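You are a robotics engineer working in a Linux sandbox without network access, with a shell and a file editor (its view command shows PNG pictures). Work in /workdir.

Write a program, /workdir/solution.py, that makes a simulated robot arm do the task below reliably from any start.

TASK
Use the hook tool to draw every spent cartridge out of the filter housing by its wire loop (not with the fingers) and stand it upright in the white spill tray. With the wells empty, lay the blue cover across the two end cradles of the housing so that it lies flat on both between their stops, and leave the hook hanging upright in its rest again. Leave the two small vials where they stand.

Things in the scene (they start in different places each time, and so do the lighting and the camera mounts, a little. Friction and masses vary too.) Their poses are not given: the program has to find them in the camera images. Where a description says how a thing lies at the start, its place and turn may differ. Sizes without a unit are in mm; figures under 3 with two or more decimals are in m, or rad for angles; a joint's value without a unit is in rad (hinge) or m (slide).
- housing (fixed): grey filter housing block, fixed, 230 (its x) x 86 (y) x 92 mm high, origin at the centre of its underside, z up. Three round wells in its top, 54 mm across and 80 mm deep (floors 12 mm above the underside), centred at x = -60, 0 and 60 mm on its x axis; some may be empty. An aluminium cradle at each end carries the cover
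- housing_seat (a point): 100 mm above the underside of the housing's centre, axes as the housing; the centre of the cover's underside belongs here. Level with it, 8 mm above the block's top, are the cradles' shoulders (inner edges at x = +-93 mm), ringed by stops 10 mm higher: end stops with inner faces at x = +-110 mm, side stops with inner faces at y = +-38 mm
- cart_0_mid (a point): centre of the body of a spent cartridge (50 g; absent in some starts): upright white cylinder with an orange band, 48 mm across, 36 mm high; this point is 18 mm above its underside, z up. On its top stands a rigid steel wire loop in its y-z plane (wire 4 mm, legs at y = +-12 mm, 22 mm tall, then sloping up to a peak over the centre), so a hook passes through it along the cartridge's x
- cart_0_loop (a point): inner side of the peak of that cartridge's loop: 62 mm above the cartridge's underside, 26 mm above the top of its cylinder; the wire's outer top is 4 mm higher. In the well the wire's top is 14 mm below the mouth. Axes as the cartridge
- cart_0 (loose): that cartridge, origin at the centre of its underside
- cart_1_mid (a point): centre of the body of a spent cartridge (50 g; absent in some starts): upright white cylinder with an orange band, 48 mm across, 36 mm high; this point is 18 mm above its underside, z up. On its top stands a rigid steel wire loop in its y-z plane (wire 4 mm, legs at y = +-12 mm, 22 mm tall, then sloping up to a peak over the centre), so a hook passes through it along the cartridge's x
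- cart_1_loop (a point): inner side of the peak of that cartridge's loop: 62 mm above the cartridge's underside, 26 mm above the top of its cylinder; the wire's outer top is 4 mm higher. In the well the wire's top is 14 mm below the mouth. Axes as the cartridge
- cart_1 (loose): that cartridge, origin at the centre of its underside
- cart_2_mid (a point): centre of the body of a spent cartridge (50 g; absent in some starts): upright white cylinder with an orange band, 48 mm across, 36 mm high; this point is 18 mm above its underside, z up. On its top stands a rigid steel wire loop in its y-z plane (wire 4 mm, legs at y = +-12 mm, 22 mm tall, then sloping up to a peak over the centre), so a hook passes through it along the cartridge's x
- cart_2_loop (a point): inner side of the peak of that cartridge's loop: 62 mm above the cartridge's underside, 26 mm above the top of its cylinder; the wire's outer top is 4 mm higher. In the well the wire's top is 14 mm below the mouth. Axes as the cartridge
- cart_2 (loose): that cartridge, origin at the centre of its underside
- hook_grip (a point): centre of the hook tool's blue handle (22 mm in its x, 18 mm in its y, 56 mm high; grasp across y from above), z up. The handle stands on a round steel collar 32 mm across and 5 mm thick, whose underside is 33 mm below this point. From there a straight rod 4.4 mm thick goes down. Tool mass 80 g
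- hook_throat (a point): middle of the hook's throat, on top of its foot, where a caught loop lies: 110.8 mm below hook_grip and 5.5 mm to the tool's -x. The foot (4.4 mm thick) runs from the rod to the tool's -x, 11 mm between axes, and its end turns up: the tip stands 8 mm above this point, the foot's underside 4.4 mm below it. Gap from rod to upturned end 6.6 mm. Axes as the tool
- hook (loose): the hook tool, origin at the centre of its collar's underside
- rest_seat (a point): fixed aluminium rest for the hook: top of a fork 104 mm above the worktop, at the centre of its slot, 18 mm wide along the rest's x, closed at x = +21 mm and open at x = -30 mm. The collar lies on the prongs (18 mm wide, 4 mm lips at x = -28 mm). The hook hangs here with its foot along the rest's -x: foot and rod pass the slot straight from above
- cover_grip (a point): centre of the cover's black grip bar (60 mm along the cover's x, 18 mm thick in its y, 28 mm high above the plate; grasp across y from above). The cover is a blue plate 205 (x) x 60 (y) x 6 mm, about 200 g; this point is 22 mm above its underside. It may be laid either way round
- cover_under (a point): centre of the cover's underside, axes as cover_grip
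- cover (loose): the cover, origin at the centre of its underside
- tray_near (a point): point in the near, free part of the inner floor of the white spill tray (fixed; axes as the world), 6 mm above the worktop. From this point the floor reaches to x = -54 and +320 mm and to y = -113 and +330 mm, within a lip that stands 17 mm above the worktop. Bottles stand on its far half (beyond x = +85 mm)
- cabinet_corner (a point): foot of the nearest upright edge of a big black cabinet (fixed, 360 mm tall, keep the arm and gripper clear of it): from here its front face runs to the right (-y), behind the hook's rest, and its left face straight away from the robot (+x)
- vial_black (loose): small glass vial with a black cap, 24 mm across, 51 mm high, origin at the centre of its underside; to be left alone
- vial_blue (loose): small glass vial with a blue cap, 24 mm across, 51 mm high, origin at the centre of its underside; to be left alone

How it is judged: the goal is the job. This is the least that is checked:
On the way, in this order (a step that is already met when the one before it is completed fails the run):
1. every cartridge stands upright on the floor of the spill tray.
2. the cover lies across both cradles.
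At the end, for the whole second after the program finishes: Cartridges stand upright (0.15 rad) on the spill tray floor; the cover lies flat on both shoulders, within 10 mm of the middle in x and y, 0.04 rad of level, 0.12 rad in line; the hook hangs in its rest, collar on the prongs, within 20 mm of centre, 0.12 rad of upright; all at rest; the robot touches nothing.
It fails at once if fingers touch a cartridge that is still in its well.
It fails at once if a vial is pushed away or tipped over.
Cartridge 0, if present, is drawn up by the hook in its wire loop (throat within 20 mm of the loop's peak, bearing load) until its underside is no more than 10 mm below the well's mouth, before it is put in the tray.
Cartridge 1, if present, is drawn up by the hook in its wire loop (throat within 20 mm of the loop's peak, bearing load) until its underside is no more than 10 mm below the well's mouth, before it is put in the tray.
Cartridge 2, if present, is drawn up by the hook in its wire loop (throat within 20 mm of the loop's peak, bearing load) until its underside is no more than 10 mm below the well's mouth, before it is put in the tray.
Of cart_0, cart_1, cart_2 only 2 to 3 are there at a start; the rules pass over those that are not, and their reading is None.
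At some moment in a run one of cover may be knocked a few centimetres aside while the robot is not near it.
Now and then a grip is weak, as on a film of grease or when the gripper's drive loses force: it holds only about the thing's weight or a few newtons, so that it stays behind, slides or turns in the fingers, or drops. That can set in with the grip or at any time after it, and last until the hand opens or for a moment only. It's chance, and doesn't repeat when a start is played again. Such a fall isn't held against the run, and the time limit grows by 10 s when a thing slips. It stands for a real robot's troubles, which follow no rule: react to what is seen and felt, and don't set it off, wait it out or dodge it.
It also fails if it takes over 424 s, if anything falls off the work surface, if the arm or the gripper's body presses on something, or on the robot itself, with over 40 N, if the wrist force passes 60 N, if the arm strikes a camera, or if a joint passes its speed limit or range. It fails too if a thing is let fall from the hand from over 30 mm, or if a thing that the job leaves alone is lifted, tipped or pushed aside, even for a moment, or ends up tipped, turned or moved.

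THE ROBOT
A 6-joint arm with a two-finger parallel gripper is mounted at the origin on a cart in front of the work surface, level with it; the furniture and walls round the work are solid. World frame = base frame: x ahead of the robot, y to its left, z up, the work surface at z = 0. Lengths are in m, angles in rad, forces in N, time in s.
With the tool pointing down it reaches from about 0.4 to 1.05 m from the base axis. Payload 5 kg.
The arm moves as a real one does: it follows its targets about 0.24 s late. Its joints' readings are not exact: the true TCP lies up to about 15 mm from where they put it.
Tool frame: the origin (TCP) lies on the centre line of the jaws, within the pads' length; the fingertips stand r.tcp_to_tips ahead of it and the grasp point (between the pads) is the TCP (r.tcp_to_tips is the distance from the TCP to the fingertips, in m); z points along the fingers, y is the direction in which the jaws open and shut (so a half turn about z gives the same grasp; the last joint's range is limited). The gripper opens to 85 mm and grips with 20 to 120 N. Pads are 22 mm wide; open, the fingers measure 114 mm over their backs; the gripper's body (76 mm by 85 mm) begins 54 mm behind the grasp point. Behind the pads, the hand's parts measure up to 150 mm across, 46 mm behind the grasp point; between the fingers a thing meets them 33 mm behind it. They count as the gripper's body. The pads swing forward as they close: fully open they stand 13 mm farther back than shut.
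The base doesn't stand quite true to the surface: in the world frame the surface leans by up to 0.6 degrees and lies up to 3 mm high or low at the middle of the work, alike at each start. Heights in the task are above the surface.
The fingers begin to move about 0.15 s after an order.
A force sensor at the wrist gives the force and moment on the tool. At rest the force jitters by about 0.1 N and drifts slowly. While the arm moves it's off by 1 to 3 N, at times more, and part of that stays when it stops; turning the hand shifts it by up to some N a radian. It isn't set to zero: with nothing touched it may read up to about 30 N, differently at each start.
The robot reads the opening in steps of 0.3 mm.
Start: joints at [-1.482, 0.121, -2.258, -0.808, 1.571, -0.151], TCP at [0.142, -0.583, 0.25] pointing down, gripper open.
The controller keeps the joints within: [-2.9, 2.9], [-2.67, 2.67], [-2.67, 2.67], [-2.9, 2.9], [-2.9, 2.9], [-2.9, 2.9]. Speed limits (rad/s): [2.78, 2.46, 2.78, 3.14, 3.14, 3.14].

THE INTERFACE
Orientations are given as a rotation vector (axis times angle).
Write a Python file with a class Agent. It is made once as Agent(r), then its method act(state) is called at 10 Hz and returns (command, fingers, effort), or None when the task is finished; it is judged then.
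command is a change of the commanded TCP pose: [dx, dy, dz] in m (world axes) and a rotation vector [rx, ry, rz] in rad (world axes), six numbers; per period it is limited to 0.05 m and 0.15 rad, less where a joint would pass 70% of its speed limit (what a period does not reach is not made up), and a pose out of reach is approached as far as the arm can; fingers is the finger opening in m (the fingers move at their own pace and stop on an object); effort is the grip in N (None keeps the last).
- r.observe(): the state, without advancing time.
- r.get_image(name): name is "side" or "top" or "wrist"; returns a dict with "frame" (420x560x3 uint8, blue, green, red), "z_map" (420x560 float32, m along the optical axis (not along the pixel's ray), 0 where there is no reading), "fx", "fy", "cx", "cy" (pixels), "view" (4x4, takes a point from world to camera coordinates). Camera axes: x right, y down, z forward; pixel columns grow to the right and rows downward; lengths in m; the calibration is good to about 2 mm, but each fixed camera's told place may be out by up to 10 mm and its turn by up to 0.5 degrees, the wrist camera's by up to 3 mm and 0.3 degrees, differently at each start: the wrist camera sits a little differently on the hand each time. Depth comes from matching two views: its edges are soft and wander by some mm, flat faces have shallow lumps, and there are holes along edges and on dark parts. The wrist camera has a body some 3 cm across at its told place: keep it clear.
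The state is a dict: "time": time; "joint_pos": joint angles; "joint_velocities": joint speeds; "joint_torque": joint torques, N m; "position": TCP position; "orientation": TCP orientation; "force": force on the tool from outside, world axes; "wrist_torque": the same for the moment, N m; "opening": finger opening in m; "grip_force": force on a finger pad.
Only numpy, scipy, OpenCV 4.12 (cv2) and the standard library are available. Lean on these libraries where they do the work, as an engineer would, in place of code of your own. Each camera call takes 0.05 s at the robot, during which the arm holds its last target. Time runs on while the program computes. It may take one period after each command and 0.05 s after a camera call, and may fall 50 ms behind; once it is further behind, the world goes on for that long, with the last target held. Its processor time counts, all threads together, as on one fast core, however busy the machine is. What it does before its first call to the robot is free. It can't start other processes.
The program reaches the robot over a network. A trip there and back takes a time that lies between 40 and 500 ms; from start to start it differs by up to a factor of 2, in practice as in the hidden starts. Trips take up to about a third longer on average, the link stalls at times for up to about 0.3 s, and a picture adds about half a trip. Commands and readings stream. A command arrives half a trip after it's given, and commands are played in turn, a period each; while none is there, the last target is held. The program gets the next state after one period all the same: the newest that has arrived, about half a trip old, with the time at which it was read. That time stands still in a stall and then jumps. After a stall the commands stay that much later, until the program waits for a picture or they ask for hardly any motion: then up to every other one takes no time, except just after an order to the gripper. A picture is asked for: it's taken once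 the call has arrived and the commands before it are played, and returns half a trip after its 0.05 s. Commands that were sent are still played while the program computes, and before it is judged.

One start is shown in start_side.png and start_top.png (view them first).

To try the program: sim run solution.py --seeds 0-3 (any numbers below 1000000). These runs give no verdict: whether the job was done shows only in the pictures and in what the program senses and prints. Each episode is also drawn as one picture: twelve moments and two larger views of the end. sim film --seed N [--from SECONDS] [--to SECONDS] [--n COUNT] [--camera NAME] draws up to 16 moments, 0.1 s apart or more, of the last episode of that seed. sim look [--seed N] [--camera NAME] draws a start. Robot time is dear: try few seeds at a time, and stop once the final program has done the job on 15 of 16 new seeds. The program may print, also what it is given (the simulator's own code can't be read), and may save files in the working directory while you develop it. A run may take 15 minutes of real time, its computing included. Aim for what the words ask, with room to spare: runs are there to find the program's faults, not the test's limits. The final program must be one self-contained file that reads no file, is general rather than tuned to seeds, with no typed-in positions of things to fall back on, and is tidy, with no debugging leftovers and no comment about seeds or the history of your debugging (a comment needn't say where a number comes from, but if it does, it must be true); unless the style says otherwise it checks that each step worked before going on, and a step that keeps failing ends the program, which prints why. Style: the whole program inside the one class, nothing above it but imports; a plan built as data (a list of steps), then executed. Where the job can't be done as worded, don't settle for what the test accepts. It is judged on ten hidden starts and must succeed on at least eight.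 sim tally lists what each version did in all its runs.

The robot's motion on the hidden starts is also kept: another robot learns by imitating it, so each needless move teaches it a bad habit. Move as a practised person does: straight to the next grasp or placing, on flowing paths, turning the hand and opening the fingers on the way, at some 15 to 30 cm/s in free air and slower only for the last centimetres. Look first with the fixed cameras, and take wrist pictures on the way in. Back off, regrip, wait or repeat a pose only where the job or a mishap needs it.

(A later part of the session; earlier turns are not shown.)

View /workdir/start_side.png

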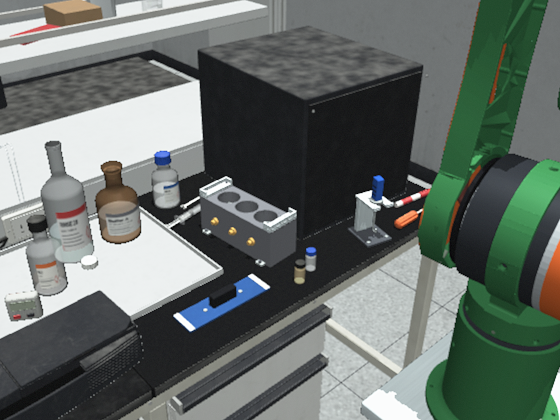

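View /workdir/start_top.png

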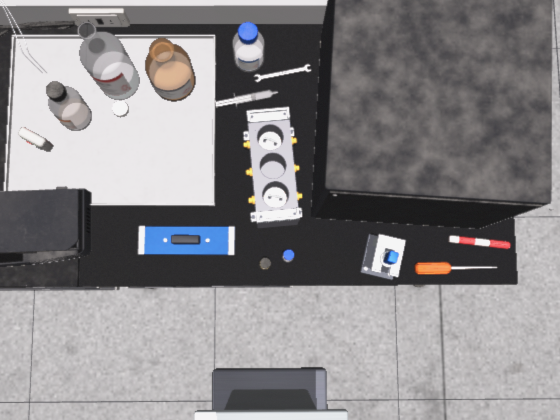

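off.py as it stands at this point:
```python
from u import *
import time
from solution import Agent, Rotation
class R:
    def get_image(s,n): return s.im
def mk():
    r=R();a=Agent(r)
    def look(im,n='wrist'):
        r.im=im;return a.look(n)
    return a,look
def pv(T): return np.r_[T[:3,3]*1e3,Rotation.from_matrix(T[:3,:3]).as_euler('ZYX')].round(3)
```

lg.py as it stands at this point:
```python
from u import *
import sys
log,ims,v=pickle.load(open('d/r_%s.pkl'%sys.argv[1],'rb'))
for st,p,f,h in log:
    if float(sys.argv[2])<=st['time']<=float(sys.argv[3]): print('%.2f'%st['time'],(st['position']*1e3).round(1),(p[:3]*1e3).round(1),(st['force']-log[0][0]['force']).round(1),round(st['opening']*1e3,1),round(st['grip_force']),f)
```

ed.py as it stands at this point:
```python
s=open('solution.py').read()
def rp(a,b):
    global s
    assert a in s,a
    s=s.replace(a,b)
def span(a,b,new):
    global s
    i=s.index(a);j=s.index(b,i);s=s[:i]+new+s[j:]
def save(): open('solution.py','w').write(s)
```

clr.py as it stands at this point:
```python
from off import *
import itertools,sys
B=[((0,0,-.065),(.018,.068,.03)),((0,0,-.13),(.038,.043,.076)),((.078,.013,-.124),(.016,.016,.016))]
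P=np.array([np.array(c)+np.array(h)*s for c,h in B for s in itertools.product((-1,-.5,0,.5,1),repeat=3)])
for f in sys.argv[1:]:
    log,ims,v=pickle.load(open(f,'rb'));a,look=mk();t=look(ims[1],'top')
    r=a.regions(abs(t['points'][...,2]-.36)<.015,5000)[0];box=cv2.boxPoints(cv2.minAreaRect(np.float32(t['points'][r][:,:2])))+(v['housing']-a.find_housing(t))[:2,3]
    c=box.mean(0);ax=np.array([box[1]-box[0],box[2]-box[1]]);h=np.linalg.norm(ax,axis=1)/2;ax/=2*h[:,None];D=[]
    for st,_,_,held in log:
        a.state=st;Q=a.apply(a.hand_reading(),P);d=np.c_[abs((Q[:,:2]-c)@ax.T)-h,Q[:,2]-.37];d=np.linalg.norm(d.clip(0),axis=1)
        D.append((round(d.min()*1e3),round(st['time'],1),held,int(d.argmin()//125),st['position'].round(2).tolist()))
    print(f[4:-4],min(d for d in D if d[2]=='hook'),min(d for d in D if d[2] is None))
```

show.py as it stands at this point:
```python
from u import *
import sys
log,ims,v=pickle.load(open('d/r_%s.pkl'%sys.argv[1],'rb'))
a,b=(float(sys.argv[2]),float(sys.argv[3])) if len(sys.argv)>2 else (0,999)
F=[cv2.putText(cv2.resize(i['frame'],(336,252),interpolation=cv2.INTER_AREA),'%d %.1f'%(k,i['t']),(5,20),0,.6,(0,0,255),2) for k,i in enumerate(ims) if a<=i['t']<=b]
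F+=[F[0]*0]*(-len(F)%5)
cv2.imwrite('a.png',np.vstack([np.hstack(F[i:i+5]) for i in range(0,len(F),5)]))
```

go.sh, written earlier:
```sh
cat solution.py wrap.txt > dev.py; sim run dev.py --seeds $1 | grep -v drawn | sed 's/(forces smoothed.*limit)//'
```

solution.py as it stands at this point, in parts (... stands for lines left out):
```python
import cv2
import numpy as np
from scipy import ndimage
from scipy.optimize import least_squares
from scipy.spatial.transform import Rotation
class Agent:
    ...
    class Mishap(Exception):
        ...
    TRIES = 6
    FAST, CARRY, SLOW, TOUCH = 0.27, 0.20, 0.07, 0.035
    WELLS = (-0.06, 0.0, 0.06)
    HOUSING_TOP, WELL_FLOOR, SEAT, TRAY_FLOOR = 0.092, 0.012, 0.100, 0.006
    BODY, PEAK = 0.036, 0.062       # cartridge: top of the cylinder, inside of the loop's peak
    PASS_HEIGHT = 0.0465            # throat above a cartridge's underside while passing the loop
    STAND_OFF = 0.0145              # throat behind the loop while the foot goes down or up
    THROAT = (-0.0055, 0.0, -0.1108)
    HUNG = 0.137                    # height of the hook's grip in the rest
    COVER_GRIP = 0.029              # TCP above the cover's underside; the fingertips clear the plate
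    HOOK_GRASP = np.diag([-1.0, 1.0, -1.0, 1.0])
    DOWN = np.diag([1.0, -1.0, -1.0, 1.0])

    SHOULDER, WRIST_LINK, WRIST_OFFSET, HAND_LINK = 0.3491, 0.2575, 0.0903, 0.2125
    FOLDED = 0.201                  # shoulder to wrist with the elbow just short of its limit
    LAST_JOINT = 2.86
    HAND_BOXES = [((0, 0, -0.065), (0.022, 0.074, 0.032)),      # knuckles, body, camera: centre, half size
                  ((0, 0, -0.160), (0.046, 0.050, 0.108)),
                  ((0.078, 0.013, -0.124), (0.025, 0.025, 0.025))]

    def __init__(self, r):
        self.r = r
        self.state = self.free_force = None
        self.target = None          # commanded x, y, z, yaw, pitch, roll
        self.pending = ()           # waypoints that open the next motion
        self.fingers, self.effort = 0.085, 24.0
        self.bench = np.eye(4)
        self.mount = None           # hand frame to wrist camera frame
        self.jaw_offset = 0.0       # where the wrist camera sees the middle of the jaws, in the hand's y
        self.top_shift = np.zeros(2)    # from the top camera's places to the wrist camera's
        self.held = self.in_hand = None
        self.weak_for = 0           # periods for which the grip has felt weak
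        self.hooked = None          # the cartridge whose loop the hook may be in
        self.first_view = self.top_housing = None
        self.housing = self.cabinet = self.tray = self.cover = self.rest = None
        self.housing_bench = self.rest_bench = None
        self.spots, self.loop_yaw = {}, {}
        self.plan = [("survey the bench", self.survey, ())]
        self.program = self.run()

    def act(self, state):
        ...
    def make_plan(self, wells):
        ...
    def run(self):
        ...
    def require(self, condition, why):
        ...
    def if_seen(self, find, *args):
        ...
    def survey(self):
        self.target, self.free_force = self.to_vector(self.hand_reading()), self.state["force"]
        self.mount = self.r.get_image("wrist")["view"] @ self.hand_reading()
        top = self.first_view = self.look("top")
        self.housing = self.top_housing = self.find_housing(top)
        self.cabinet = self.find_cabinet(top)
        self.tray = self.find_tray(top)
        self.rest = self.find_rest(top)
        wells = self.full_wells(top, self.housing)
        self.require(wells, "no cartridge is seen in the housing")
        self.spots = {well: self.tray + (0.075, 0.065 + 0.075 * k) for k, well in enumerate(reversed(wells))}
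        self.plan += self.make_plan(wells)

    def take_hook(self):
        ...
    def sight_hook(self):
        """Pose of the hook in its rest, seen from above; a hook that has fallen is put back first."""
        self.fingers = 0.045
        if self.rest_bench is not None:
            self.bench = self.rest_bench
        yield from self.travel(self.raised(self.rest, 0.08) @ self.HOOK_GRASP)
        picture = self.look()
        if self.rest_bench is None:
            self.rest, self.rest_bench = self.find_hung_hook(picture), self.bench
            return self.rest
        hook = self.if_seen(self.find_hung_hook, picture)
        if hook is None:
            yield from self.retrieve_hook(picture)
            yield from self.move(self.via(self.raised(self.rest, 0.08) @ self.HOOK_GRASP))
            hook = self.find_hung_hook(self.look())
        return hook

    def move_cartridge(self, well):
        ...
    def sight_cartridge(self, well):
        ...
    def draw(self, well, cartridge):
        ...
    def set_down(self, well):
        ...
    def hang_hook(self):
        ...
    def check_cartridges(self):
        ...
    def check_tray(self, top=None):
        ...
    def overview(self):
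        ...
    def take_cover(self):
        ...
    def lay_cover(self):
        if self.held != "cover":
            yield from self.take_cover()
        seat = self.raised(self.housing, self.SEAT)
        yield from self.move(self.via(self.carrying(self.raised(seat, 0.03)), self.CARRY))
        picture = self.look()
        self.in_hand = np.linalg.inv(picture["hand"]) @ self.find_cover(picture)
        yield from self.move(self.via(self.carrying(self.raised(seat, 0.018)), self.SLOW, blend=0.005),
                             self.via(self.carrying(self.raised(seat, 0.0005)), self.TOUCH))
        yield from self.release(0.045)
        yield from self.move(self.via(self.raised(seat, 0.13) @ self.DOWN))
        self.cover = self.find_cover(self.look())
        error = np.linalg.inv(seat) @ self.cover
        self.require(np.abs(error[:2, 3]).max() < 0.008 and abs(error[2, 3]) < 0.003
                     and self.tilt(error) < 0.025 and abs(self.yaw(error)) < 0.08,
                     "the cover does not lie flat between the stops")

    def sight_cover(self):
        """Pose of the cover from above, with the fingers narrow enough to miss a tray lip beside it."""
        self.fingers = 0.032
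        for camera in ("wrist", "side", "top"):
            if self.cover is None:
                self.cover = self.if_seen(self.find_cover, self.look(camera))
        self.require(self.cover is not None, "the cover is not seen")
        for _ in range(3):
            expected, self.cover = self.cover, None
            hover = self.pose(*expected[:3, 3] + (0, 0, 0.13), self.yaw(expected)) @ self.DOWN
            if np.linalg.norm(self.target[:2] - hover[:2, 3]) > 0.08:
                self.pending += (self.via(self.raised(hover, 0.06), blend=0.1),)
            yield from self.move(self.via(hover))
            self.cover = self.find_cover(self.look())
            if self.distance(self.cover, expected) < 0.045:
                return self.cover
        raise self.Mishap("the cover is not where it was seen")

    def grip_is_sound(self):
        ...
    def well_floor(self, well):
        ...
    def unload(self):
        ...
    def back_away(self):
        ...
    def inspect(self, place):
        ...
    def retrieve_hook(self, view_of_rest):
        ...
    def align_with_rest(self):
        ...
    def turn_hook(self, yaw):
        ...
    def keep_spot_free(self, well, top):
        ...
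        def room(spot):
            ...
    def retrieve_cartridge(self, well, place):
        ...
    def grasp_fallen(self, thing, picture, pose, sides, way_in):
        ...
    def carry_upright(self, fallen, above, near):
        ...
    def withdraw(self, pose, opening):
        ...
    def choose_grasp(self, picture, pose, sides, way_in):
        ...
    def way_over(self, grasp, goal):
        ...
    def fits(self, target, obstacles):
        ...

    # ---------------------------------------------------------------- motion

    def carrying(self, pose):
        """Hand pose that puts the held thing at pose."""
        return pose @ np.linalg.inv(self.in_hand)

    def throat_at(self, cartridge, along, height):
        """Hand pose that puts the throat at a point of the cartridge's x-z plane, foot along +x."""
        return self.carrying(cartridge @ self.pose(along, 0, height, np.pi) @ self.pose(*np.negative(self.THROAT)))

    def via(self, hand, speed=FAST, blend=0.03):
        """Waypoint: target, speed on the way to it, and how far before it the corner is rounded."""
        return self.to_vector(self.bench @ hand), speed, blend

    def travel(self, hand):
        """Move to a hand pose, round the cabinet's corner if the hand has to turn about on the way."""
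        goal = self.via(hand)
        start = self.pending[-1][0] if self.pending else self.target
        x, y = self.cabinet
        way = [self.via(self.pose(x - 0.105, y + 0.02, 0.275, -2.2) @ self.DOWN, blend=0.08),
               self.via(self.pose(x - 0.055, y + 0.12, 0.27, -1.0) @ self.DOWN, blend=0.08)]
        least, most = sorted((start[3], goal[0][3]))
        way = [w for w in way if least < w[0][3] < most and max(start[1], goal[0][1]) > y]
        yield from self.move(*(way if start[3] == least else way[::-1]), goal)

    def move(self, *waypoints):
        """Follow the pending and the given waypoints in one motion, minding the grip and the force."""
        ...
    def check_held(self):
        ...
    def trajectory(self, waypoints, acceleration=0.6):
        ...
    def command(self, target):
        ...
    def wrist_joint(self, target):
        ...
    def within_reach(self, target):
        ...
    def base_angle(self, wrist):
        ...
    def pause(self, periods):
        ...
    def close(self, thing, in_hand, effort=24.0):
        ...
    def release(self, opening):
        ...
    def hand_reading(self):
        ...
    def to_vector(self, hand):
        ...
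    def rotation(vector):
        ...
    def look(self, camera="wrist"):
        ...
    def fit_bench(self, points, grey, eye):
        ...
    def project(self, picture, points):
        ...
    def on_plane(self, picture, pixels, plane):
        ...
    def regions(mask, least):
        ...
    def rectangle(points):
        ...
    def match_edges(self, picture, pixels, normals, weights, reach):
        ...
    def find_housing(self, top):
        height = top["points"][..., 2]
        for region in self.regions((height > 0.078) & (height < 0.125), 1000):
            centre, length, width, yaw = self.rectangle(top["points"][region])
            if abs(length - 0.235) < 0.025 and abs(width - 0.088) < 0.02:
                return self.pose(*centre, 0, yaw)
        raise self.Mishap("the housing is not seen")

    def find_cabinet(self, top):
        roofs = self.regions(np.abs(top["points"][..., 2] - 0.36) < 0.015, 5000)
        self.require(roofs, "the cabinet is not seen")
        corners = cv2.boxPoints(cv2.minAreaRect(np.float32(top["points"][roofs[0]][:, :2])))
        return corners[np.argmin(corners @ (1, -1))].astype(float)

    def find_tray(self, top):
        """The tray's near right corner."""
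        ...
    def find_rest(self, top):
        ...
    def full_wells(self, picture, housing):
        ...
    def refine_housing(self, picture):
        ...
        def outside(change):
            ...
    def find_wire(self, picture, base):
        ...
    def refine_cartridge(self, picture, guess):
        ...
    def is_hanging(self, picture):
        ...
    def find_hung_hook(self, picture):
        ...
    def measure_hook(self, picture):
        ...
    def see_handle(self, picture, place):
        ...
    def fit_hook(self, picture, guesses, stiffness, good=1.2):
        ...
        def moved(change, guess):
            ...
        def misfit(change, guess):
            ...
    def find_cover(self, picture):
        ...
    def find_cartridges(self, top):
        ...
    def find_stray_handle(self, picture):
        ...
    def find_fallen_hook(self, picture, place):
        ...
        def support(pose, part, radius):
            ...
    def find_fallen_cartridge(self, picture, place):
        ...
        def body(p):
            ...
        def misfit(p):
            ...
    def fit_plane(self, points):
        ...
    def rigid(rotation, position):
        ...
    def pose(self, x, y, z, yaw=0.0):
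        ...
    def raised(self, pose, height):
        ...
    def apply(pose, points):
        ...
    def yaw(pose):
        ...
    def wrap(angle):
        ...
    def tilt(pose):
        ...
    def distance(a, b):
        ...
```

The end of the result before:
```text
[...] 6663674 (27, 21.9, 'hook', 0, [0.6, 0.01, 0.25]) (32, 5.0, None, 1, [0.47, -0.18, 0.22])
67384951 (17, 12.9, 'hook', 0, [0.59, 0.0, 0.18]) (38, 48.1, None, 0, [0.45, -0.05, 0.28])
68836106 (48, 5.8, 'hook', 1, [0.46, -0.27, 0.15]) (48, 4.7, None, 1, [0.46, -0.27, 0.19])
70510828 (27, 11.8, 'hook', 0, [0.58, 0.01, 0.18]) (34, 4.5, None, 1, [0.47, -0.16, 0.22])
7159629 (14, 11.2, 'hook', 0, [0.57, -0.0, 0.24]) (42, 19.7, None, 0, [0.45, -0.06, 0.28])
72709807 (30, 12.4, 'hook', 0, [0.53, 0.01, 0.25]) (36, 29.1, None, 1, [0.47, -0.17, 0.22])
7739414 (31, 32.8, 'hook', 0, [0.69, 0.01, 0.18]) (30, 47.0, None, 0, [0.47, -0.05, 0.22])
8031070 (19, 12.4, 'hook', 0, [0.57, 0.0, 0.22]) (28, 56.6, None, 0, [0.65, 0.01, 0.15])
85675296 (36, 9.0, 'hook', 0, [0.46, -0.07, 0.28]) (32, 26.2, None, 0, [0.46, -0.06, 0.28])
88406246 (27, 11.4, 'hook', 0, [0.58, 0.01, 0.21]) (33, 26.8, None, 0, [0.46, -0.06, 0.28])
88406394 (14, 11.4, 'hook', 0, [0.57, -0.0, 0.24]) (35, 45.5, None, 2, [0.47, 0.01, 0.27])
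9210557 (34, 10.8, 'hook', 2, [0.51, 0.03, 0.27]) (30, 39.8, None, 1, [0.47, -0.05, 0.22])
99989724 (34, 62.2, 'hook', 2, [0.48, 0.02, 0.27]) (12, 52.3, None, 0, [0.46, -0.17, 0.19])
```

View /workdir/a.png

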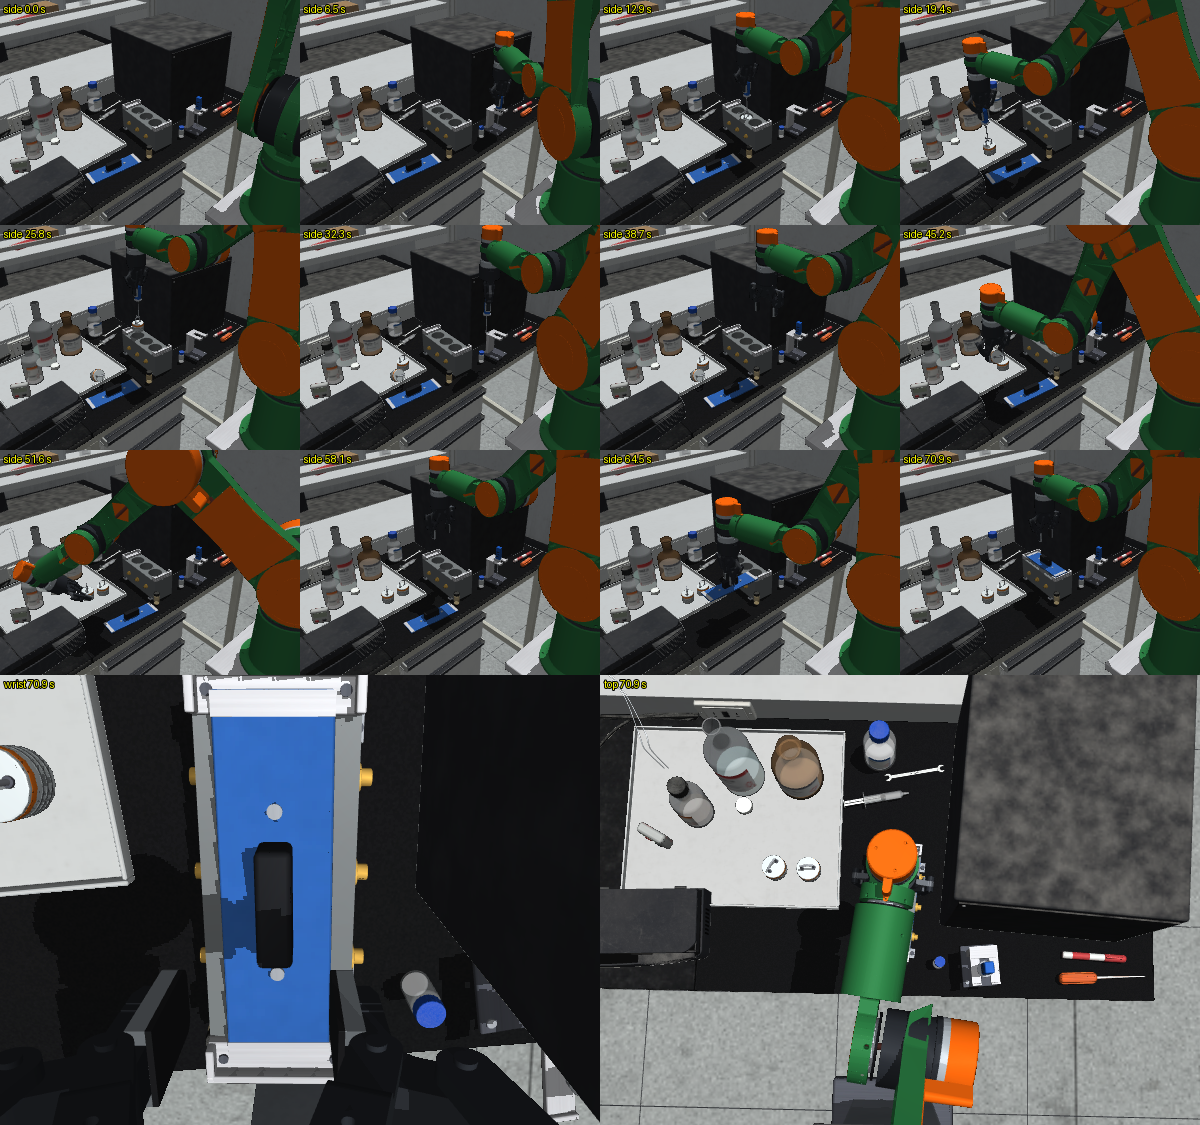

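```bash
cd /workdir; cat > t13.py <<'E'
from off import *
for id in '61326159 29335573 34421340 24527254 59554225 29014858 8031070'.split():
    log,ims,v=pickle.load(open('d/r_%s.pkl'%id,'rb'));a,look=mk();a.mount=v['mount'];t=look(ims[1],'top')
    r=a.regions(abs(t['points'][...,2]-.36)<.015,5000)[0];box=cv2.boxPoints(cv2.minAreaRect(np.float32(t['points'][r][:,:2])))+(v['housing']-a.find_housing(t))[:2,3]
    c=box[np.argmin(box@(1,-1))];e=box[np.argmax(box@(1,1))]-c;C=a.pose(*c,0,np.arctan2(e[1],e[0]));o=[]
    for k in(3,4,6):
        p=look(ims[k]);L=a.apply(np.linalg.inv(C),p['points']);m=(L[...,2]>.04)&(L[...,2]<.2)&(abs(L[...,1])<.022)&(L[...,0]>.02)
        o.append((int(m.sum()),np.round(np.percentile(L[m][:,1],[10,50,90])*1e3,1).tolist() if m.sum() else 0))
    print(id,c,a.yaw(C).round(3),o,[round(a.apply(np.linalg.inv(C)@v['housing'],(x,0,0))[1]*1e3) for x in a.WELLS])
E
python3 t13.py; python3 lg.py 61326159 9.8 12.5 | cut -c1-70 | awk 'NR%2'
```

```text
61326159 [ 0.5581 -0.0834] -0.073 [(9519, [-1.8, -1.2, -0.6]), (22756, [-2.4, -1.8, -1.1]), (37365, [-0.9, -0.3, 0.4])] [78, 79, 81]
29335573 [ 0.5548 -0.0872] -0.073 [(11005, [0.1, 0.7, 1.3]), (19601, [0.5, 1.0, 1.6]), (0, 0)] [73, 74, 75]
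34421340 [ 0.5526 -0.0824] -0.048 [(17421, [-4.7, -3.8, -2.8]), (18350, [-6.3, -4.9, -3.1]), (39482, [-7.1, -5.4, -2.8])] [88, 84, 80]
24527254 [ 0.5521 -0.0869] -0.059 [(15482, [0.2, 0.8, 1.5]), (8259, [0.9, 1.6, 2.3]), (36014, [-0.2, 0.7, 1.6])] [91, 88, 84]
59554225 [ 0.5527 -0.0803] -0.059 [(16244, [-2.5, -1.8, -1.1]), (13100, [-2.6, -1.7, -0.8]), (39436, [-3.6, -2.4, -1.3])] [93, 90, 87]
29014858 [ 0.5567 -0.0867] -0.072 [(12207, [0.2, 0.9, 1.5]), (6704, [-0.1, 0.5, 1.1]), (17254, [0.6, 1.3, 2.0])] [122, 122, 123]
8031070 [ 0.5537 -0.0852] -0.061 [(17414, [0.5, 1.2, 1.8]), (25836, [-0.3, 0.5, 1.4]), (32565, [0.6, 1.3, 2.0])] [98, 97, 97]
9.86 [492.3  15.1 274.1] [544.1 -10.  250.7] [ 0.7  0.1 -1.5] 17.6 33 
10.06 [507.1  13.1 268. ] [551.1 -14.9 247.3] [ 0.6 -0.5 -1.1] 17.6 33
10.26 [522.8   4.2 260.5] [552.5 -15.6 246.3] [-0.1  0.  -1.5] 17.6 33
11.00 [551.2 -15.4 247.9] [555.8 -15.8 241.4] [ 0.3  0.3 -0.8] 17.6 33
11.19 [551.8 -15.8 247.8] [561.1 -16.2 233.5] [ 0.3  0.4 -1. ] 17.6 33
11.40 [552.4 -16.  247.2] [563.8 -16.4 226.8] [ 0.5  0.7 -1. ] 17.6 33
11.61 [555.3 -16.5 243.9] [564.1 -16.5 212.8] [-0.1  0.3 -0.8] 17.6 33
11.81 [559.5 -17.2 236.6] [564.4 -16.6 199. ] [ 0.7  0.5 -0.9] 17.6 33
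12.01 [563.1 -17.4 229.4] [564.6 -16.8 185.3] [ 0.1  0.4 -0.7] 17.6 33
12.21 [565.5 -17.5 218.8] [568.3 -15.5 181.9] [ 0.2  0.5 -0.2] 17.6 33
12.41 [564.3 -17.  203.1] [574.8 -13.3 182. ] [-0.1  0.4 -0.6] 17.6 33
```

```bash
cd /workdir; python3 - <<'E'
from ed import *
span("    def throat_at","    def via",'''    def throat_at(self, cartridge, along, height):
        """Hand pose that puts the throat at a point of the cartridge's x-z plane, foot along +x.

        Close to the cabinet the hook leans about its foot, which takes the hand away from the wall.
        """
        from_throat = self.pose(0, 0, 0, np.pi) @ self.pose(*np.negative(self.THROAT))
        room = self.wall_room(self.carrying(cartridge @ from_throat))
        lean = Rotation.from_euler("x", -np.clip((0.03 - room) / 0.15, 0, 0.17))
        return self.carrying(cartridge @ self.rigid(lean, (along, 0, height)) @ from_throat)

    def wall_room(self, hand):
        """Distance from the knuckles or the wrist camera to the plane of the cabinet's left face."""
        outer = [(x, y, -0.046) for x in (-0.018, 0.018) for y in (-0.068, 0.068)] + [(0.094, 0.029, -0.124)]
        return self.apply(np.linalg.inv(self.pose(*self.top_shift, 0) @ self.wall) @ hand, outer)[:, 1].min()

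''')
rp("""        return corners[np.argmin(corners @ (1, -1))].astype(float)""","""        near, far = corners[np.argmin(corners @ (1, -1))], corners[np.argmax(corners @ (1, 1))]
        return self.pose(*near, 0, np.arctan2(*(far - near)[::-1]))""")
rp("    def find_cabinet(self, top):\n",'    def find_cabinet(self, top):\n        """Pose of the cabinet\'s nearest corner, with x along its left face."""\n')
rp("        self.cabinet = self.find_cabinet(top)\n","        self.wall = self.find_cabinet(top)\n        self.cabinet = self.wall[:2, 3]\n")
rp("self.housing = self.cabinet = self.tray","self.housing = self.wall = self.cabinet = self.tray")
rp("""            self.rest, self.rest_bench = self.find_hung_hook(picture), self.bench
            return self.rest
""","""            hook = self.find_hung_hook(picture)
            self.top_shift, self.rest, self.rest_bench = (hook - self.rest)[:2, 3], hook, self.bench
            return hook
""")
span("        yield from self.move(self.via(self.carrying(self.raised(seat, 0.03))","        self.cover = self.find_cover(self.look())\n        error",'''        # Close to the cabinet, part of the play between the side stops goes to keeping the hand clear.
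        aim = seat @ self.pose(0, np.clip(0.016 - self.wall_room(seat @ self.DOWN), 0, 0.0035), 0)
        yield from self.move(self.via(self.carrying(aim @ self.pose(0, 0.008, 0.032)), self.CARRY))
        picture = self.look()
        self.in_hand = np.linalg.inv(picture["hand"]) @ self.find_cover(picture)
        self.require(np.linalg.norm(self.in_hand[:3, 3]) < 0.055, "the cover is not in the fingers")
        yield from self.move(self.via(self.carrying(self.raised(aim, 0.02)), self.SLOW, blend=0.005),
                             self.via(self.carrying(self.raised(aim, 0.0005)), self.TOUCH))
        yield from self.release(0.028)
        yield from self.move(self.via(self.carrying(self.raised(aim, 0.045)), 0.12, blend=0.015),
                             self.via(seat @ self.pose(0, 0.015, 0.13) @ self.DOWN))
''')
rp("""            if np.linalg.norm(self.target[:2] - hover[:2, 3]) > 0.08:
""","""            if self.target[1] < self.cabinet[1]:
                self.pending += (self.via(self.pose(*self.cabinet + (-0.095, 0.06), 0.225, -2.5) @ self.DOWN, blend=0.1),)
            if np.linalg.norm(self.target[:2] - hover[:2, 3]) > 0.08:
""")
rp("""      # knuckles, body, camera: centre, half size
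                  ((0, 0, -0.160), (0.046, 0.050, 0.108)),
""","""      # centre and half size of the knuckles,
                  ((0, 0, -0.130), (0.046, 0.050, 0.078)),      # the body,
                  ((0, 0, -0.240), (0.055, 0.055, 0.070)),      # the wrist
""")
rp("(0.025, 0.025, 0.025))]","(0.025, 0.025, 0.025))]  # and the camera")
save()
E
bash go.sh 13,16,5,18 | tee o.txt; python3 clr.py $(grep ' id ' o.txt | awk '{print "d/r_"$2".pkl"}'); python3 show.py $(grep ' id ' o.txt | awk 'NR==1{print $2}')
```

View /workdir/a.png

```text
seed 13: ran (63.0 s, 0.28 s of it while the program computed)
  peaks : {'wrist_N': 13.3, 'joint_speed': 0.42}
  printed:
    id 7515746
    10.2 throat [  5.5   1.  114. ]
    Job done.
    end 60.3
seed 16: ran (50.91 s, 0.12 s of it while the program computed)
  peaks : {'wrist_N': 13.72, 'joint_speed': 0.41}
  printed:
    id 8495755
    10.2 throat [  5.8  -1.7 114. ]
    Job done.
    end 48.4
seed 5: ran (58.56 s, 0.24 s of it while the program computed)
  peaks : {'wrist_N': 12.77, 'joint_speed': 0.43}
  printed:
    id 8688119
    9.8 throat [ 5.900e+00 -1.000e-01  1.135e+02]
    Job done.
    end 56.3
seed 18: ran (49.38 s, 0.07 s of it while the program computed)
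  peaks : {'wrist_N': 13.44, 'joint_speed': 0.4}
  printed:
    id 7523521
    10.4 throat [  5.4  -0.2 112.6]
    Job done.
    end 46.9
4 run
7515746 (23, 23.3, 'hook', 0, [0.59, -0.0, 0.25]) (11, 59.3, None, 0, [0.62, -0.01, 0.15])
8495755 (20, 22.5, 'hook', 0, [0.68, -0.01, 0.23]) (14, 47.2, None, 0, [0.64, -0.01, 0.15])
8688119 (36, 9.5, 'hook', 2, [0.5, 0.03, 0.26]) (46, 43.2, None, 1, [0.46, -0.27, 0.15])
7523521 (26, 11.6, 'hook', 0, [0.58, 0.01, 0.25]) (16, 46.0, None, 0, [0.66, -0.0, 0.14])
```

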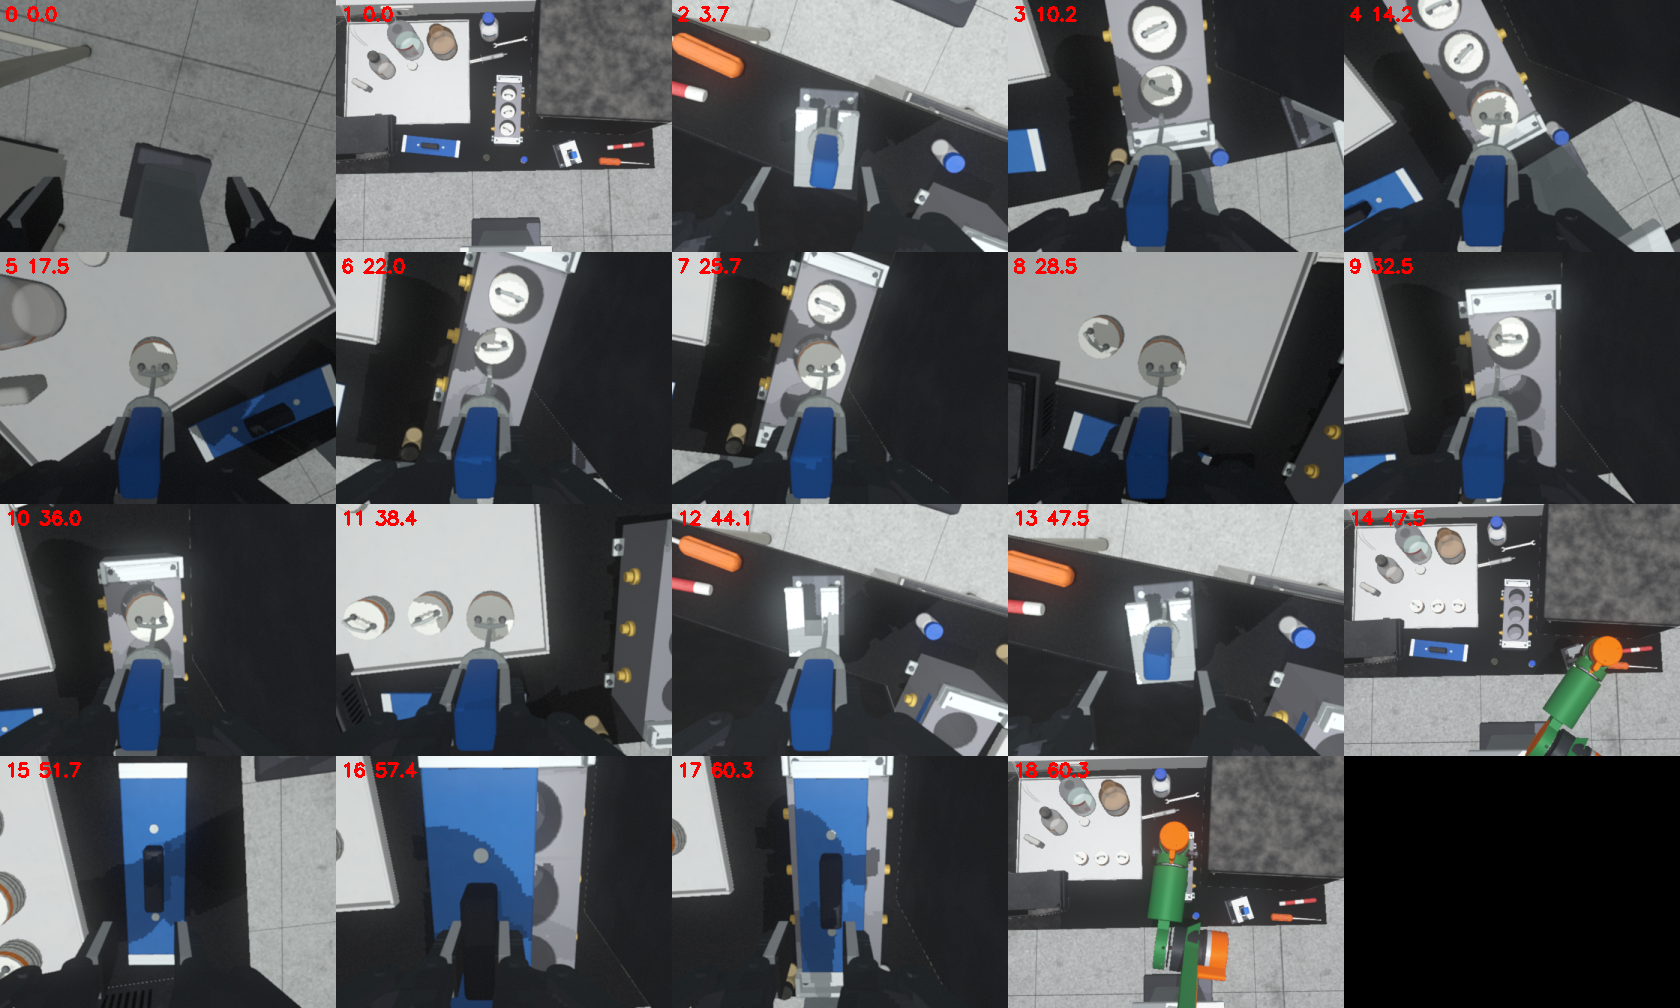

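```bash
cd /workdir; cat > t14.py <<'E'
from off import *
S=[];N=[];D=[];W=[]
for f in sorted(glob.glob('d/r_*')):
    log,ims,v=pickle.load(open(f,'rb'));a,look=mk();a.mount=v['mount'];a.housing=v['housing'];me=a.match_edges;sc=[]
    def m(*x):r=me(*x);sc.append(r[1]);return r
    a.match_edges=m
    for k,im in enumerate(ims):
        st,tg,fi,h=log[im['n']-1]
        if k<2 or im['name']!='wrist' or h!='hook' or tg[1]<-.08:continue
        p=look(im);th=a.apply(p['hand']@im['in_hand'],a.THROAT)
        if th[1]<.12 and th[2]<.14:
            w=int(np.argmin([np.linalg.norm(a.well_floor(i)[:2]-th[:2]-(.014,0)) for i in range(3)]))
            if w not in a.full_wells(p,a.housing):W.append((f,k,'empty'));continue
            y=a.find_wire(p,a.well_floor(w))
            if y is None:W.append((f,k));continue
            sc.clear();c=a.refine_cartridge(p,a.pose(*a.well_floor(w),y));S.append(max(sc));D.append(np.r_[(c[:2,3]-a.well_floor(w)[:2])*1e3,a.yaw(c)-y,y])
        else:
            q=p['points']-th;N.append(((np.hypot(q[...,0],q[...,1])<.024)&(abs(q[...,2]+.026)<.012)).sum())
print(len(S),np.sort(S)[:6],np.sort(N)[:12],W,np.percentile(D,[0,5,50,95,100],axis=0),sep='\n')
E
python3 t14.py; sed -n '335,660p' solution.py; awk 'length>120' solution.py
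```

```text
118
[0.7496 0.7515 0.7671 0.7892 0.794  0.7963]
[   0    0    0    0    0 3181 3584 3604 3630 3649 3658 3677]
[('d/r_99989724.pkl', 10, 'empty')]
[[-2.1624 -2.8205 -0.12   -0.6348]
 [-1.9218 -1.9037 -0.06   -0.5958]
 [-0.9672 -0.2058  0.      0.0334]
 [ 0.2428  1.2899  0.069   0.4459]
 [ 0.8153  2.318   0.12    0.545 ]]

    def retrieve_hook(self, view_of_rest):
        """Pick up the fallen hook, slide it into the rest from the open end and turn its foot outwards."""
        top = self.look("top")
        for well in self.full_wells(top, self.top_housing):
            self.keep_spot_free(well, top)
        self.fingers = 0.085
        place = self.if_seen(self.find_stray_handle, top)
        if place is None:
            place = self.if_seen(self.find_stray_handle, view_of_rest)
        if place is None:       # from afar it cannot be told from the cover if it lies on it
            cover = np.nanmedian(top["points"][self.regions(top["blue"], 1)[0]], axis=0)
            place = self.find_stray_handle((yield from self.inspect(cover)))
        picture = yield from self.inspect(place)
        hook = self.find_fallen_hook(picture, place)
        self.fingers = 0.038
        way_in = [self.apply(self.rest, (x, 0, z)) for x, z in ((-0.055, 0.14), (-0.055, 0.014), (0, 0.014), (0, 0.001))]
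        yaw = yield from self.grasp_fallen("fallen hook", picture, hook, np.arange(4) * np.pi / 2, way_in)
        throat = self.apply(hook, self.THROAT)[:2] - self.top_shift
        if any(np.linalg.norm(cartridge[:2] - throat) < 0.03 for cartridge in self.find_cartridges(top)):
            for out_of_loop in (-0.01 * hook[:2, 2], 0.016 * hook[:2, 0]):
                hook = self.pose(*out_of_loop, 0.002) @ hook
                self.pending += (self.via(self.carrying(hook), self.TOUCH, blend=0.001),)
        outside, inside, hung = (self.pose(*place, yaw) for place in way_in[1:])
        yield from self.carry_upright(hook, self.pose(*way_in[0], yaw), self.raised(outside, 0.02))
        self.align_with_rest()
        yield from self.move(*[self.via(self.carrying(pose), self.TOUCH, blend=0.005) for pose in (outside, inside, hung)])
        yield from self.withdraw(hung, 0.038)
        yield from self.turn_hook(yaw)

    def align_with_rest(self):
        """Correct for the arm's error with the hand at a slant: height by the wrist, place from the top."""
        picture = self.look()
        hook = self.if_seen(self.fit_hook, picture, [picture["hand"] @ self.in_hand], (20, 20, 20))
        if hook is not None:
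            self.in_hand = np.linalg.inv(picture["hand"]) @ hook
        hook = np.linalg.inv(self.bench) @ self.rigid(self.rotation(self.target), self.target[:3]) @ self.in_hand
        top = self.look("top")
        seen = self.on_plane(top, np.argwhere(top["blue"])[:, ::-1], self.pose(0, 0, hook[2, 3] + 0.005))
        seen = seen[np.linalg.norm(seen - hook[:2, 3], axis=1) < 0.04]
        if len(seen) > 40:
            place = seen.mean(0) + (self.rest - self.find_rest(self.first_view))[:2, 3]
            self.bench = self.bench @ self.pose(*hook[:2, 3] - place, 0)

    def turn_hook(self, yaw):
        """Turn the hook in its rest until its foot points outwards, in strokes that miss the cabinet."""
        low, high = -3.35, -2.1
        while abs(turn := self.wrap(self.yaw(self.rest) - yaw)) > 0.25:
            sign, first = (1, low) if turn > 0 else (-1, high)
            square = first + sign * ((sign * (yaw - first) + 0.5) % (np.pi / 2) - 0.5)
            start, end = np.clip((square, square + turn), low, high)
            grasp, turned = (self.pose(*self.rest[:3, 3], angle) @ self.DOWN for angle in (start, end))
            yield from self.move(self.via(self.raised(grasp, 0.07), blend=0.015),
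                                 self.via(self.raised(grasp, 0.014), 0.1), self.via(grasp, self.TOUCH))
            yield from self.close("fallen hook", self.HOOK_GRASP)
            yield from self.move(self.via(self.raised(turned, 0.001)))
            yield from self.release(0.04)
            self.pending = (self.via(self.raised(turned, 0.07), blend=0.015),)
            yaw += end - square

    def keep_spot_free(self, well, top):
        """Give a well's cartridge another spot in the tray if a fallen one is in the way."""
        taken = [place[:2] for place in self.find_cartridges(top)]
        taken += [spot for other, spot in self.spots.items() if other != well]

        def room(spot):
            return min([0.065] + [np.linalg.norm(spot - place) for place in taken])

        choices = [self.tray + (x, y) for x in (0.075, 0.1, 0.04) for y in np.arange(0.04, 0.25, 0.01)]
        self.spots[well] = max([self.spots.get(well, choices[0])] + choices, key=room)

    def retrieve_cartridge(self, well, place):
        """Stand a cartridge that has left the hook early in the tray, with the fingers."""
        self.fingers = 0.068
        picture = yield from self.inspect(place + np.r_[self.top_shift, 0])
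        body = self.find_fallen_cartridge(picture, place[:2] + self.top_shift)
        in_tray = (place[:2] > self.tray + 0.02).all() and abs(body[2, 3] - self.TRAY_FLOOR - 0.018) < 0.002
        if in_tray and self.tilt(body) < 0.08:
            self.spots[well] = place[:2]
            return
        way_in = [np.r_[self.spots[well] + self.top_shift, z] for z in (0.2, 0.05, self.TRAY_FLOOR + 0.022)]
        yaw = yield from self.grasp_fallen("cartridge", picture, body, np.arange(12) * np.pi / 6, way_in)
        above, near, standing = (self.pose(*place, yaw) for place in way_in)
        yield from self.carry_upright(body, above, near)
        self.look()
        yield from self.move(self.via(self.carrying(standing), self.TOUCH))
        yield from self.withdraw(standing, 0.068)

    def grasp_fallen(self, thing, picture, pose, sides, way_in):
        """Grasp a fallen thing so that it can be brought upright along way_in; returns its yaw there."""
        in_hand, yaw = self.choose_grasp(picture, pose, sides, way_in)
        grasp = pose @ np.linalg.inv(in_hand)
        near = grasp @ self.pose(0, 0, -0.05)
        yield from self.move(self.via(self.raised(near, 0.2 - near[2, 3]), 0.15), self.via(near, self.CARRY, blend=0.015),
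                             self.via(grasp, self.TOUCH))
        yield from self.close(thing, in_hand, 30.0)
        return yaw

    def carry_upright(self, fallen, above, near):
        way = self.way_over(self.carrying(fallen), self.carrying(above)) + [self.carrying(above), self.carrying(near)]
        yield from self.move(*[self.via(hand, 0.12) for hand in way])

    def withdraw(self, pose, opening):
        yield from self.release(opening)
        away = self.carrying(pose) @ self.pose(0, 0, -0.06)
        high = self.raised(away, 0.26 - away[2, 3])
        upright = self.pose(*pose[:2, 3] - (0.015, 0), 0.26, self.yaw(high)) @ self.DOWN
        yield from self.move(self.via(away, 0.1, blend=0.01), self.via(high, 0.12), self.via(upright, 0.12))

    def choose_grasp(self, picture, pose, sides, way_in):
        """The thing's pose in the hand and its final yaw that slant the hand least on a clear path."""
        close = picture["points"][::4, ::4].reshape(-1, 3)
        local = self.apply(np.linalg.inv(pose), close)
        own = (np.hypot(local[:, 0], local[:, 1]) < self.fingers / 2 - 0.002) & (np.abs(local[:, 2]) < 0.05)
        fixed = self.first_view["points"][::2, ::2].reshape(-1, 3)
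        roof = fixed[np.abs(fixed[:, 2] - 0.36) < 0.015]
        roof = roof[(roof[:, 0] < self.cabinet[0] + 0.01) | (roof[:, 1] > self.cabinet[1] - 0.03)][::2]
        obstacles = np.vstack([close[(close[:, 2] < picture["hand"][2, 3] - 0.04) & ~own],
                               fixed[(fixed[:, 2] > 0.02) & (fixed[:, 2] < 0.34)
                                     & (np.linalg.norm(fixed[:, :2] - self.rest[:2, 3], axis=1) > 0.05)],
                               *[roof - (0, 0, drop) for drop in np.arange(0, 0.36, 0.03)]])
        options = []
        for side in sides:
            for slant in np.radians(np.arange(-80, 81, 10)):
                for back in (0.002, 0.007, 0.012, 0.016):
                    turn = self.rigid(Rotation.from_euler("ZY", (side, slant)), (0, 0, 0))
                    grip = turn @ self.DOWN @ self.pose(0, -self.jaw_offset, -back)
                    lean = self.tilt(pose @ grip @ self.DOWN)
                    if lean < 1.0 and self.fits(self.to_vector(pose @ grip), obstacles):
                        options.append((lean ** 2 + slant ** 2, grip))
                        break
        for _, grip in sorted(options, key=lambda option: option[0])[:60]:
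            near = pose @ grip @ self.pose(0, 0, -0.05)
            for yaw in np.radians(np.arange(0, 360, 15)):
                hands = [self.pose(*place, yaw) @ grip for place in way_in]
                hands = [near] + self.way_over(pose @ grip, hands[0]) + hands
                path = [self.to_vector(hand) for hand in reversed(hands)]
                if all(self.fits(target, obstacles) for a, b in zip(path, path[1:]) for target in np.linspace(a, b, 6)):
                    return np.linalg.inv(grip), yaw
        raise self.Mishap("there is no room to pick it up")

    def way_over(self, grasp, goal):
        """Hand poses between a grasp and a goal: straight up, then upright past the cabinet's corner."""
        x, y = self.cabinet
        corner = [self.pose(x - 0.1, y + 0.03, 0.3, self.yaw(goal)) @ self.DOWN] if goal[1, 3] < y else []
        return [self.raised(grasp, 0.28 - grasp[2, 3])] + corner

    def fits(self, target, obstacles):
        """Whether the arm reaches a target at ease, with the hand clear of the obstacle points."""
        hand = self.rigid(self.rotation(target), target[:3])
        joint, outward, link = self.wrist_joint(target)
        reach = np.hypot(joint @ outward, joint[2])
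        wrist_bend = np.linalg.norm(link)
        if (joint @ outward < 0.12 or joint[2] < -0.21 or not self.FOLDED < reach < 0.8 or wrist_bend < 0.5
                or link @ hand[:3, 0] < wrist_bend * np.cos(2.6)
                or np.arctan2(outward[1], outward[0]) - target[3] > self.LAST_JOINT - 0.05):
            return False
        local = self.apply(np.linalg.inv(hand), obstacles)
        fingers = [((0, side * (self.fingers / 2 + 0.005), -0.008), (0.012, 0.006, 0.028)) for side in (1, -1)]
        lowest = hand[2, 3] + 0.019 * hand[2, 2] - 0.011 * abs(hand[2, 0]) - 0.03 * abs(hand[2, 1])
        floor = self.TRAY_FLOOR if (target[:2] > self.tray).all() else 0
        return lowest > floor + 0.002 and all((np.abs(local - centre) < half).all(1).sum() < 3
                                              for centre, half in fingers + self.HAND_BOXES)

    # ---------------------------------------------------------------- motion

    def carrying(self, pose):
        """Hand pose that puts the held thing at pose."""
        return pose @ np.linalg.inv(self.in_hand)

    def throat_at(self, cartridge, along, height):
        """Hand pose that puts the throat at a point of the cartridge's x-z plane, foot along +x.

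        Close to the cabinet the hook leans about its foot, which takes the hand away from the wall.
        """
        from_throat = self.pose(0, 0, 0, np.pi) @ self.pose(*np.negative(self.THROAT))
        room = self.wall_room(self.carrying(cartridge @ from_throat))
        lean = Rotation.from_euler("x", -np.clip((0.03 - room) / 0.15, 0, 0.17))
        return self.carrying(cartridge @ self.rigid(lean, (along, 0, height)) @ from_throat)

    def wall_room(self, hand):
        """Distance from the knuckles or the wrist camera to the plane of the cabinet's left face."""
        outer = [(x, y, -0.046) for x in (-0.018, 0.018) for y in (-0.068, 0.068)] + [(0.094, 0.029, -0.124)]
        return self.apply(np.linalg.inv(self.pose(*self.top_shift, 0) @ self.wall) @ hand, outer)[:, 1].min()

    def via(self, hand, speed=FAST, blend=0.03):
        """Waypoint: target, speed on the way to it, and how far before it the corner is rounded."""
        return self.to_vector(self.bench @ hand), speed, blend

    def travel(self, hand):
        """Move to a hand pose, round the cabinet's corner if the hand has to turn about on the way."""
        goal = self.via(hand)
        start = self.pending[-1][0] if self.pending else self.target
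        x, y = self.cabinet
        way = [self.via(self.pose(x - 0.105, y + 0.02, 0.275, -2.2) @ self.DOWN, blend=0.08),
               self.via(self.pose(x - 0.055, y + 0.12, 0.27, -1.0) @ self.DOWN, blend=0.08)]
        least, most = sorted((start[3], goal[0][3]))
        way = [w for w in way if least < w[0][3] < most and max(start[1], goal[0][1]) > y]
        yield from self.move(*(way if start[3] == least else way[::-1]), goal)

    def move(self, *waypoints):
        """Follow the pending and the given waypoints in one motion, minding the grip and the force."""
        waypoints, self.pending = self.pending + waypoints, ()
        start, targets = self.target[:3], self.trajectory(waypoints)
        touchdown = targets[:, 2].argmin() if any(w[1] == self.TOUCH for w in waypoints) else 0
        for k, target in enumerate(targets):
            yield self.command(target)
            self.check_held()
            if self.held in ("hook", "cover"):
                # A thing that has slid must be looked at again before it is brought down.
                self.require(self.weak_for != 1 or k >= touchdown, f"the {self.held} may have slid")
                self.require(self.weak_for != 4 or target[1] > self.cabinet[1], "the grip has gone weak")
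            if np.linalg.norm(self.state["position"] - start) > 0.008:
                self.require(np.linalg.norm(self.state["force"] - self.free_force) < 20, "the hand met an obstacle")

    def check_held(self):
        if self.held and self.state["opening"] < 0.01:
            lost, self.held = self.held, None
            raise self.Mishap(f"the {lost} slipped out of the fingers")

    def trajectory(self, waypoints, acceleration=0.6):
        """Targets, one per period, along the waypoints with rounded corners and bounded speed."""
        scale = np.array([1, 1, 1, 0.2, 0.2, 0.2])
        corners = np.array([self.target] + [w[0] for w in waypoints]) * scale
        legs = np.diff(corners, axis=0)
        lengths = np.linalg.norm(legs, axis=1) + 1e-9
        u = np.linspace(0, 1, 41)[1:, None]
        points, limits = [corners[0]], [0.0]
        for k, (_, speed, blend) in enumerate(waypoints):
            corner, last = corners[k + 1], k + 1 == len(waypoints)
            cut = 0 if last else min(blend, 0.49 * lengths[k], 0.49 * lengths[k + 1])
            entry = corner - legs[k] * cut / lengths[k]
            points += list(points[-1] + u * (entry - points[-1]))
            limits += [speed] * len(u)
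            if not last:
                leave = corner + legs[k + 1] * cut / lengths[k + 1]
                points += list((1 - u) ** 2 * entry + 2 * u * (1 - u) * corner + u ** 2 * leave)
                limits += list(np.linspace(speed, waypoints[k + 1][1], len(u)))
        points, speeds = np.array(points), np.array(limits)
        steps = np.diff(points, axis=0)
        ds = np.linalg.norm(steps, axis=1) + 1e-12
        curvature = np.linalg.norm(np.diff(steps / ds[:, None], axis=0), axis=1) / ds[1:]
        speeds[1:-1] = np.minimum(speeds[1:-1], np.sqrt(acceleration / (curvature + 1e-9)))
        speeds[-1] = 0
        for k in range(len(ds)):
            speeds[k + 1] = min(speeds[k + 1], np.sqrt(speeds[k] ** 2 + 2 * acceleration * ds[k]))
        for k in reversed(range(len(ds))):
            speeds[k] = min(speeds[k], np.sqrt(speeds[k + 1] ** 2 + 2 * acceleration * ds[k]))
        times = np.r_[0, np.cumsum(2 * ds / (speeds[1:] + speeds[:-1]))]
        ticks = np.linspace(0, times[-1], int(np.ceil(times[-1] / 0.1)) + 1)[1:]
        return np.column_stack([np.interp(ticks, times, column) for column in points.T]) / scale

    def command(self, target):
        target = self.within_reach(target)
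        turn = self.rotation(target) * self.rotation(self.target).inv()
        change = np.r_[target[:3] - self.target[:3], turn.as_rotvec()]
        self.target = target
        return change

    def wrist_joint(self, target):
        """Place of the fourth joint relative to the shoulder, the arm's heading and that of the link after it."""
        axis = self.rotation(target).apply((0, 0, 1))
        wrist = target[:3] - self.HAND_LINK * axis
        swing = self.base_angle(wrist)
        outward = np.array([np.cos(swing), np.sin(swing), 0])
        link = np.cross(axis, np.cross((0, 0, 1), outward))
        return wrist - self.WRIST_LINK * link / np.linalg.norm(link) - (0, 0, self.SHOULDER), outward, link

    def within_reach(self, target):
        """Push a target outwards if the elbow cannot fold far enough for it."""
        joint, outward, _ = self.wrist_joint(target)
        least = np.sqrt(max(self.FOLDED ** 2 - joint[2] ** 2, 0))
        return target + np.r_[outward * max(least - joint @ outward, 0), 0, 0, 0]

    def base_angle(self, wrist):
        return np.arctan2(wrist[1], wrist[0]) - np.arcsin(self.WRIST_OFFSET / np.hypot(*wrist[:2]))

    def pause(self, periods):
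        for _ in range(periods):
            yield np.zeros(6)

    def close(self, thing, in_hand, effort=24.0):
        yield from self.pause(2)
        self.fingers, self.effort = 0.0, effort
        for _ in range(25):
            yield from self.pause(1)
            if self.state["grip_force"] > 1.5 or self.state["opening"] < 0.018:
                break
        self.require(self.state["opening"] > 0.012, f"the fingers missed the {thing}")
        self.held, self.in_hand = thing, in_hand

    def release(self, opening):
        yield from self.pause(2)
        self.held, self.fingers = None, opening
        yield from self.pause(3)

    def hand_reading(self):
        return self.rigid(Rotation.from_rotvec(self.state["orientation"]), self.state["position"])

    def to_vector(self, hand):
        """Position and angles of a hand pose, with the yaw unwrapped as the last joint turns."""
        yaw, pitch, roll = Rotation.from_matrix((hand @ self.DOWN)[:3, :3]).as_euler("ZYX")
        swing = self.base_angle(self.apply(hand, (0, 0, -self.HAND_LINK)))
        last_joint = (swing - yaw + 2.6) % (2 * np.pi) - 2.6
        clipped = swing - min(last_joint, self.LAST_JOINT)
        roll, pitch, _ = Rotation.from_euler("z", yaw - clipped).apply((roll, pitch, 0))
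        return np.r_[hand[:3, 3], clipped, pitch, roll]

    @staticmethod
    def rotation(vector):
        return Rotation.from_euler("ZYX", vector[3:] + (0, 0, np.pi))

    # -------------------------------------------------------------- pictures

    def look(self, camera="wrist"):
        """Take a picture and express it in the bench frame that its view of the worktop gives."""
        picture = dict(self.r.get_image(camera))
        depth = np.where(picture["z_map"] > 0, picture["z_map"], np.nan)
        rows, columns = np.indices(depth.shape, dtype=np.float32)
        local = np.dstack([(columns - picture["cx"]) / picture["fx"] * depth,
                           (rows - picture["cy"]) / picture["fy"] * depth, depth])
        colour = picture["frame"].astype(np.float32)
        picture["grey"] = cv2.cvtColor(colour, cv2.COLOR_BGR2GRAY)
        picture["blueness"] = colour[..., 0] - colour[..., 2]
        picture["blue"] = picture["blueness"] > np.maximum(0.33 * colour[..., 0], 24)
        eye = np.linalg.inv(picture["view"])
                self.pending += (self.via(self.pose(*self.cabinet + (-0.095, 0.06), 0.225, -2.5) @ self.DOWN, blend=0.1),)
        way_in = [self.apply(self.rest, (x, 0, z)) for x, z in ((-0.055, 0.14), (-0.055, 0.014), (0, 0.014), (0, 0.001))]
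        yield from self.move(*[self.via(self.carrying(pose), self.TOUCH, blend=0.005) for pose in (outside, inside, hung)])
        yield from self.move(self.via(self.raised(near, 0.2 - near[2, 3]), 0.15), self.via(near, self.CARRY, blend=0.015),
            if length < 0.08 and 0.015 < width < 0.045 and (np.linalg.norm(before[:, :2] - centre, axis=1) > 0.02).all():
```

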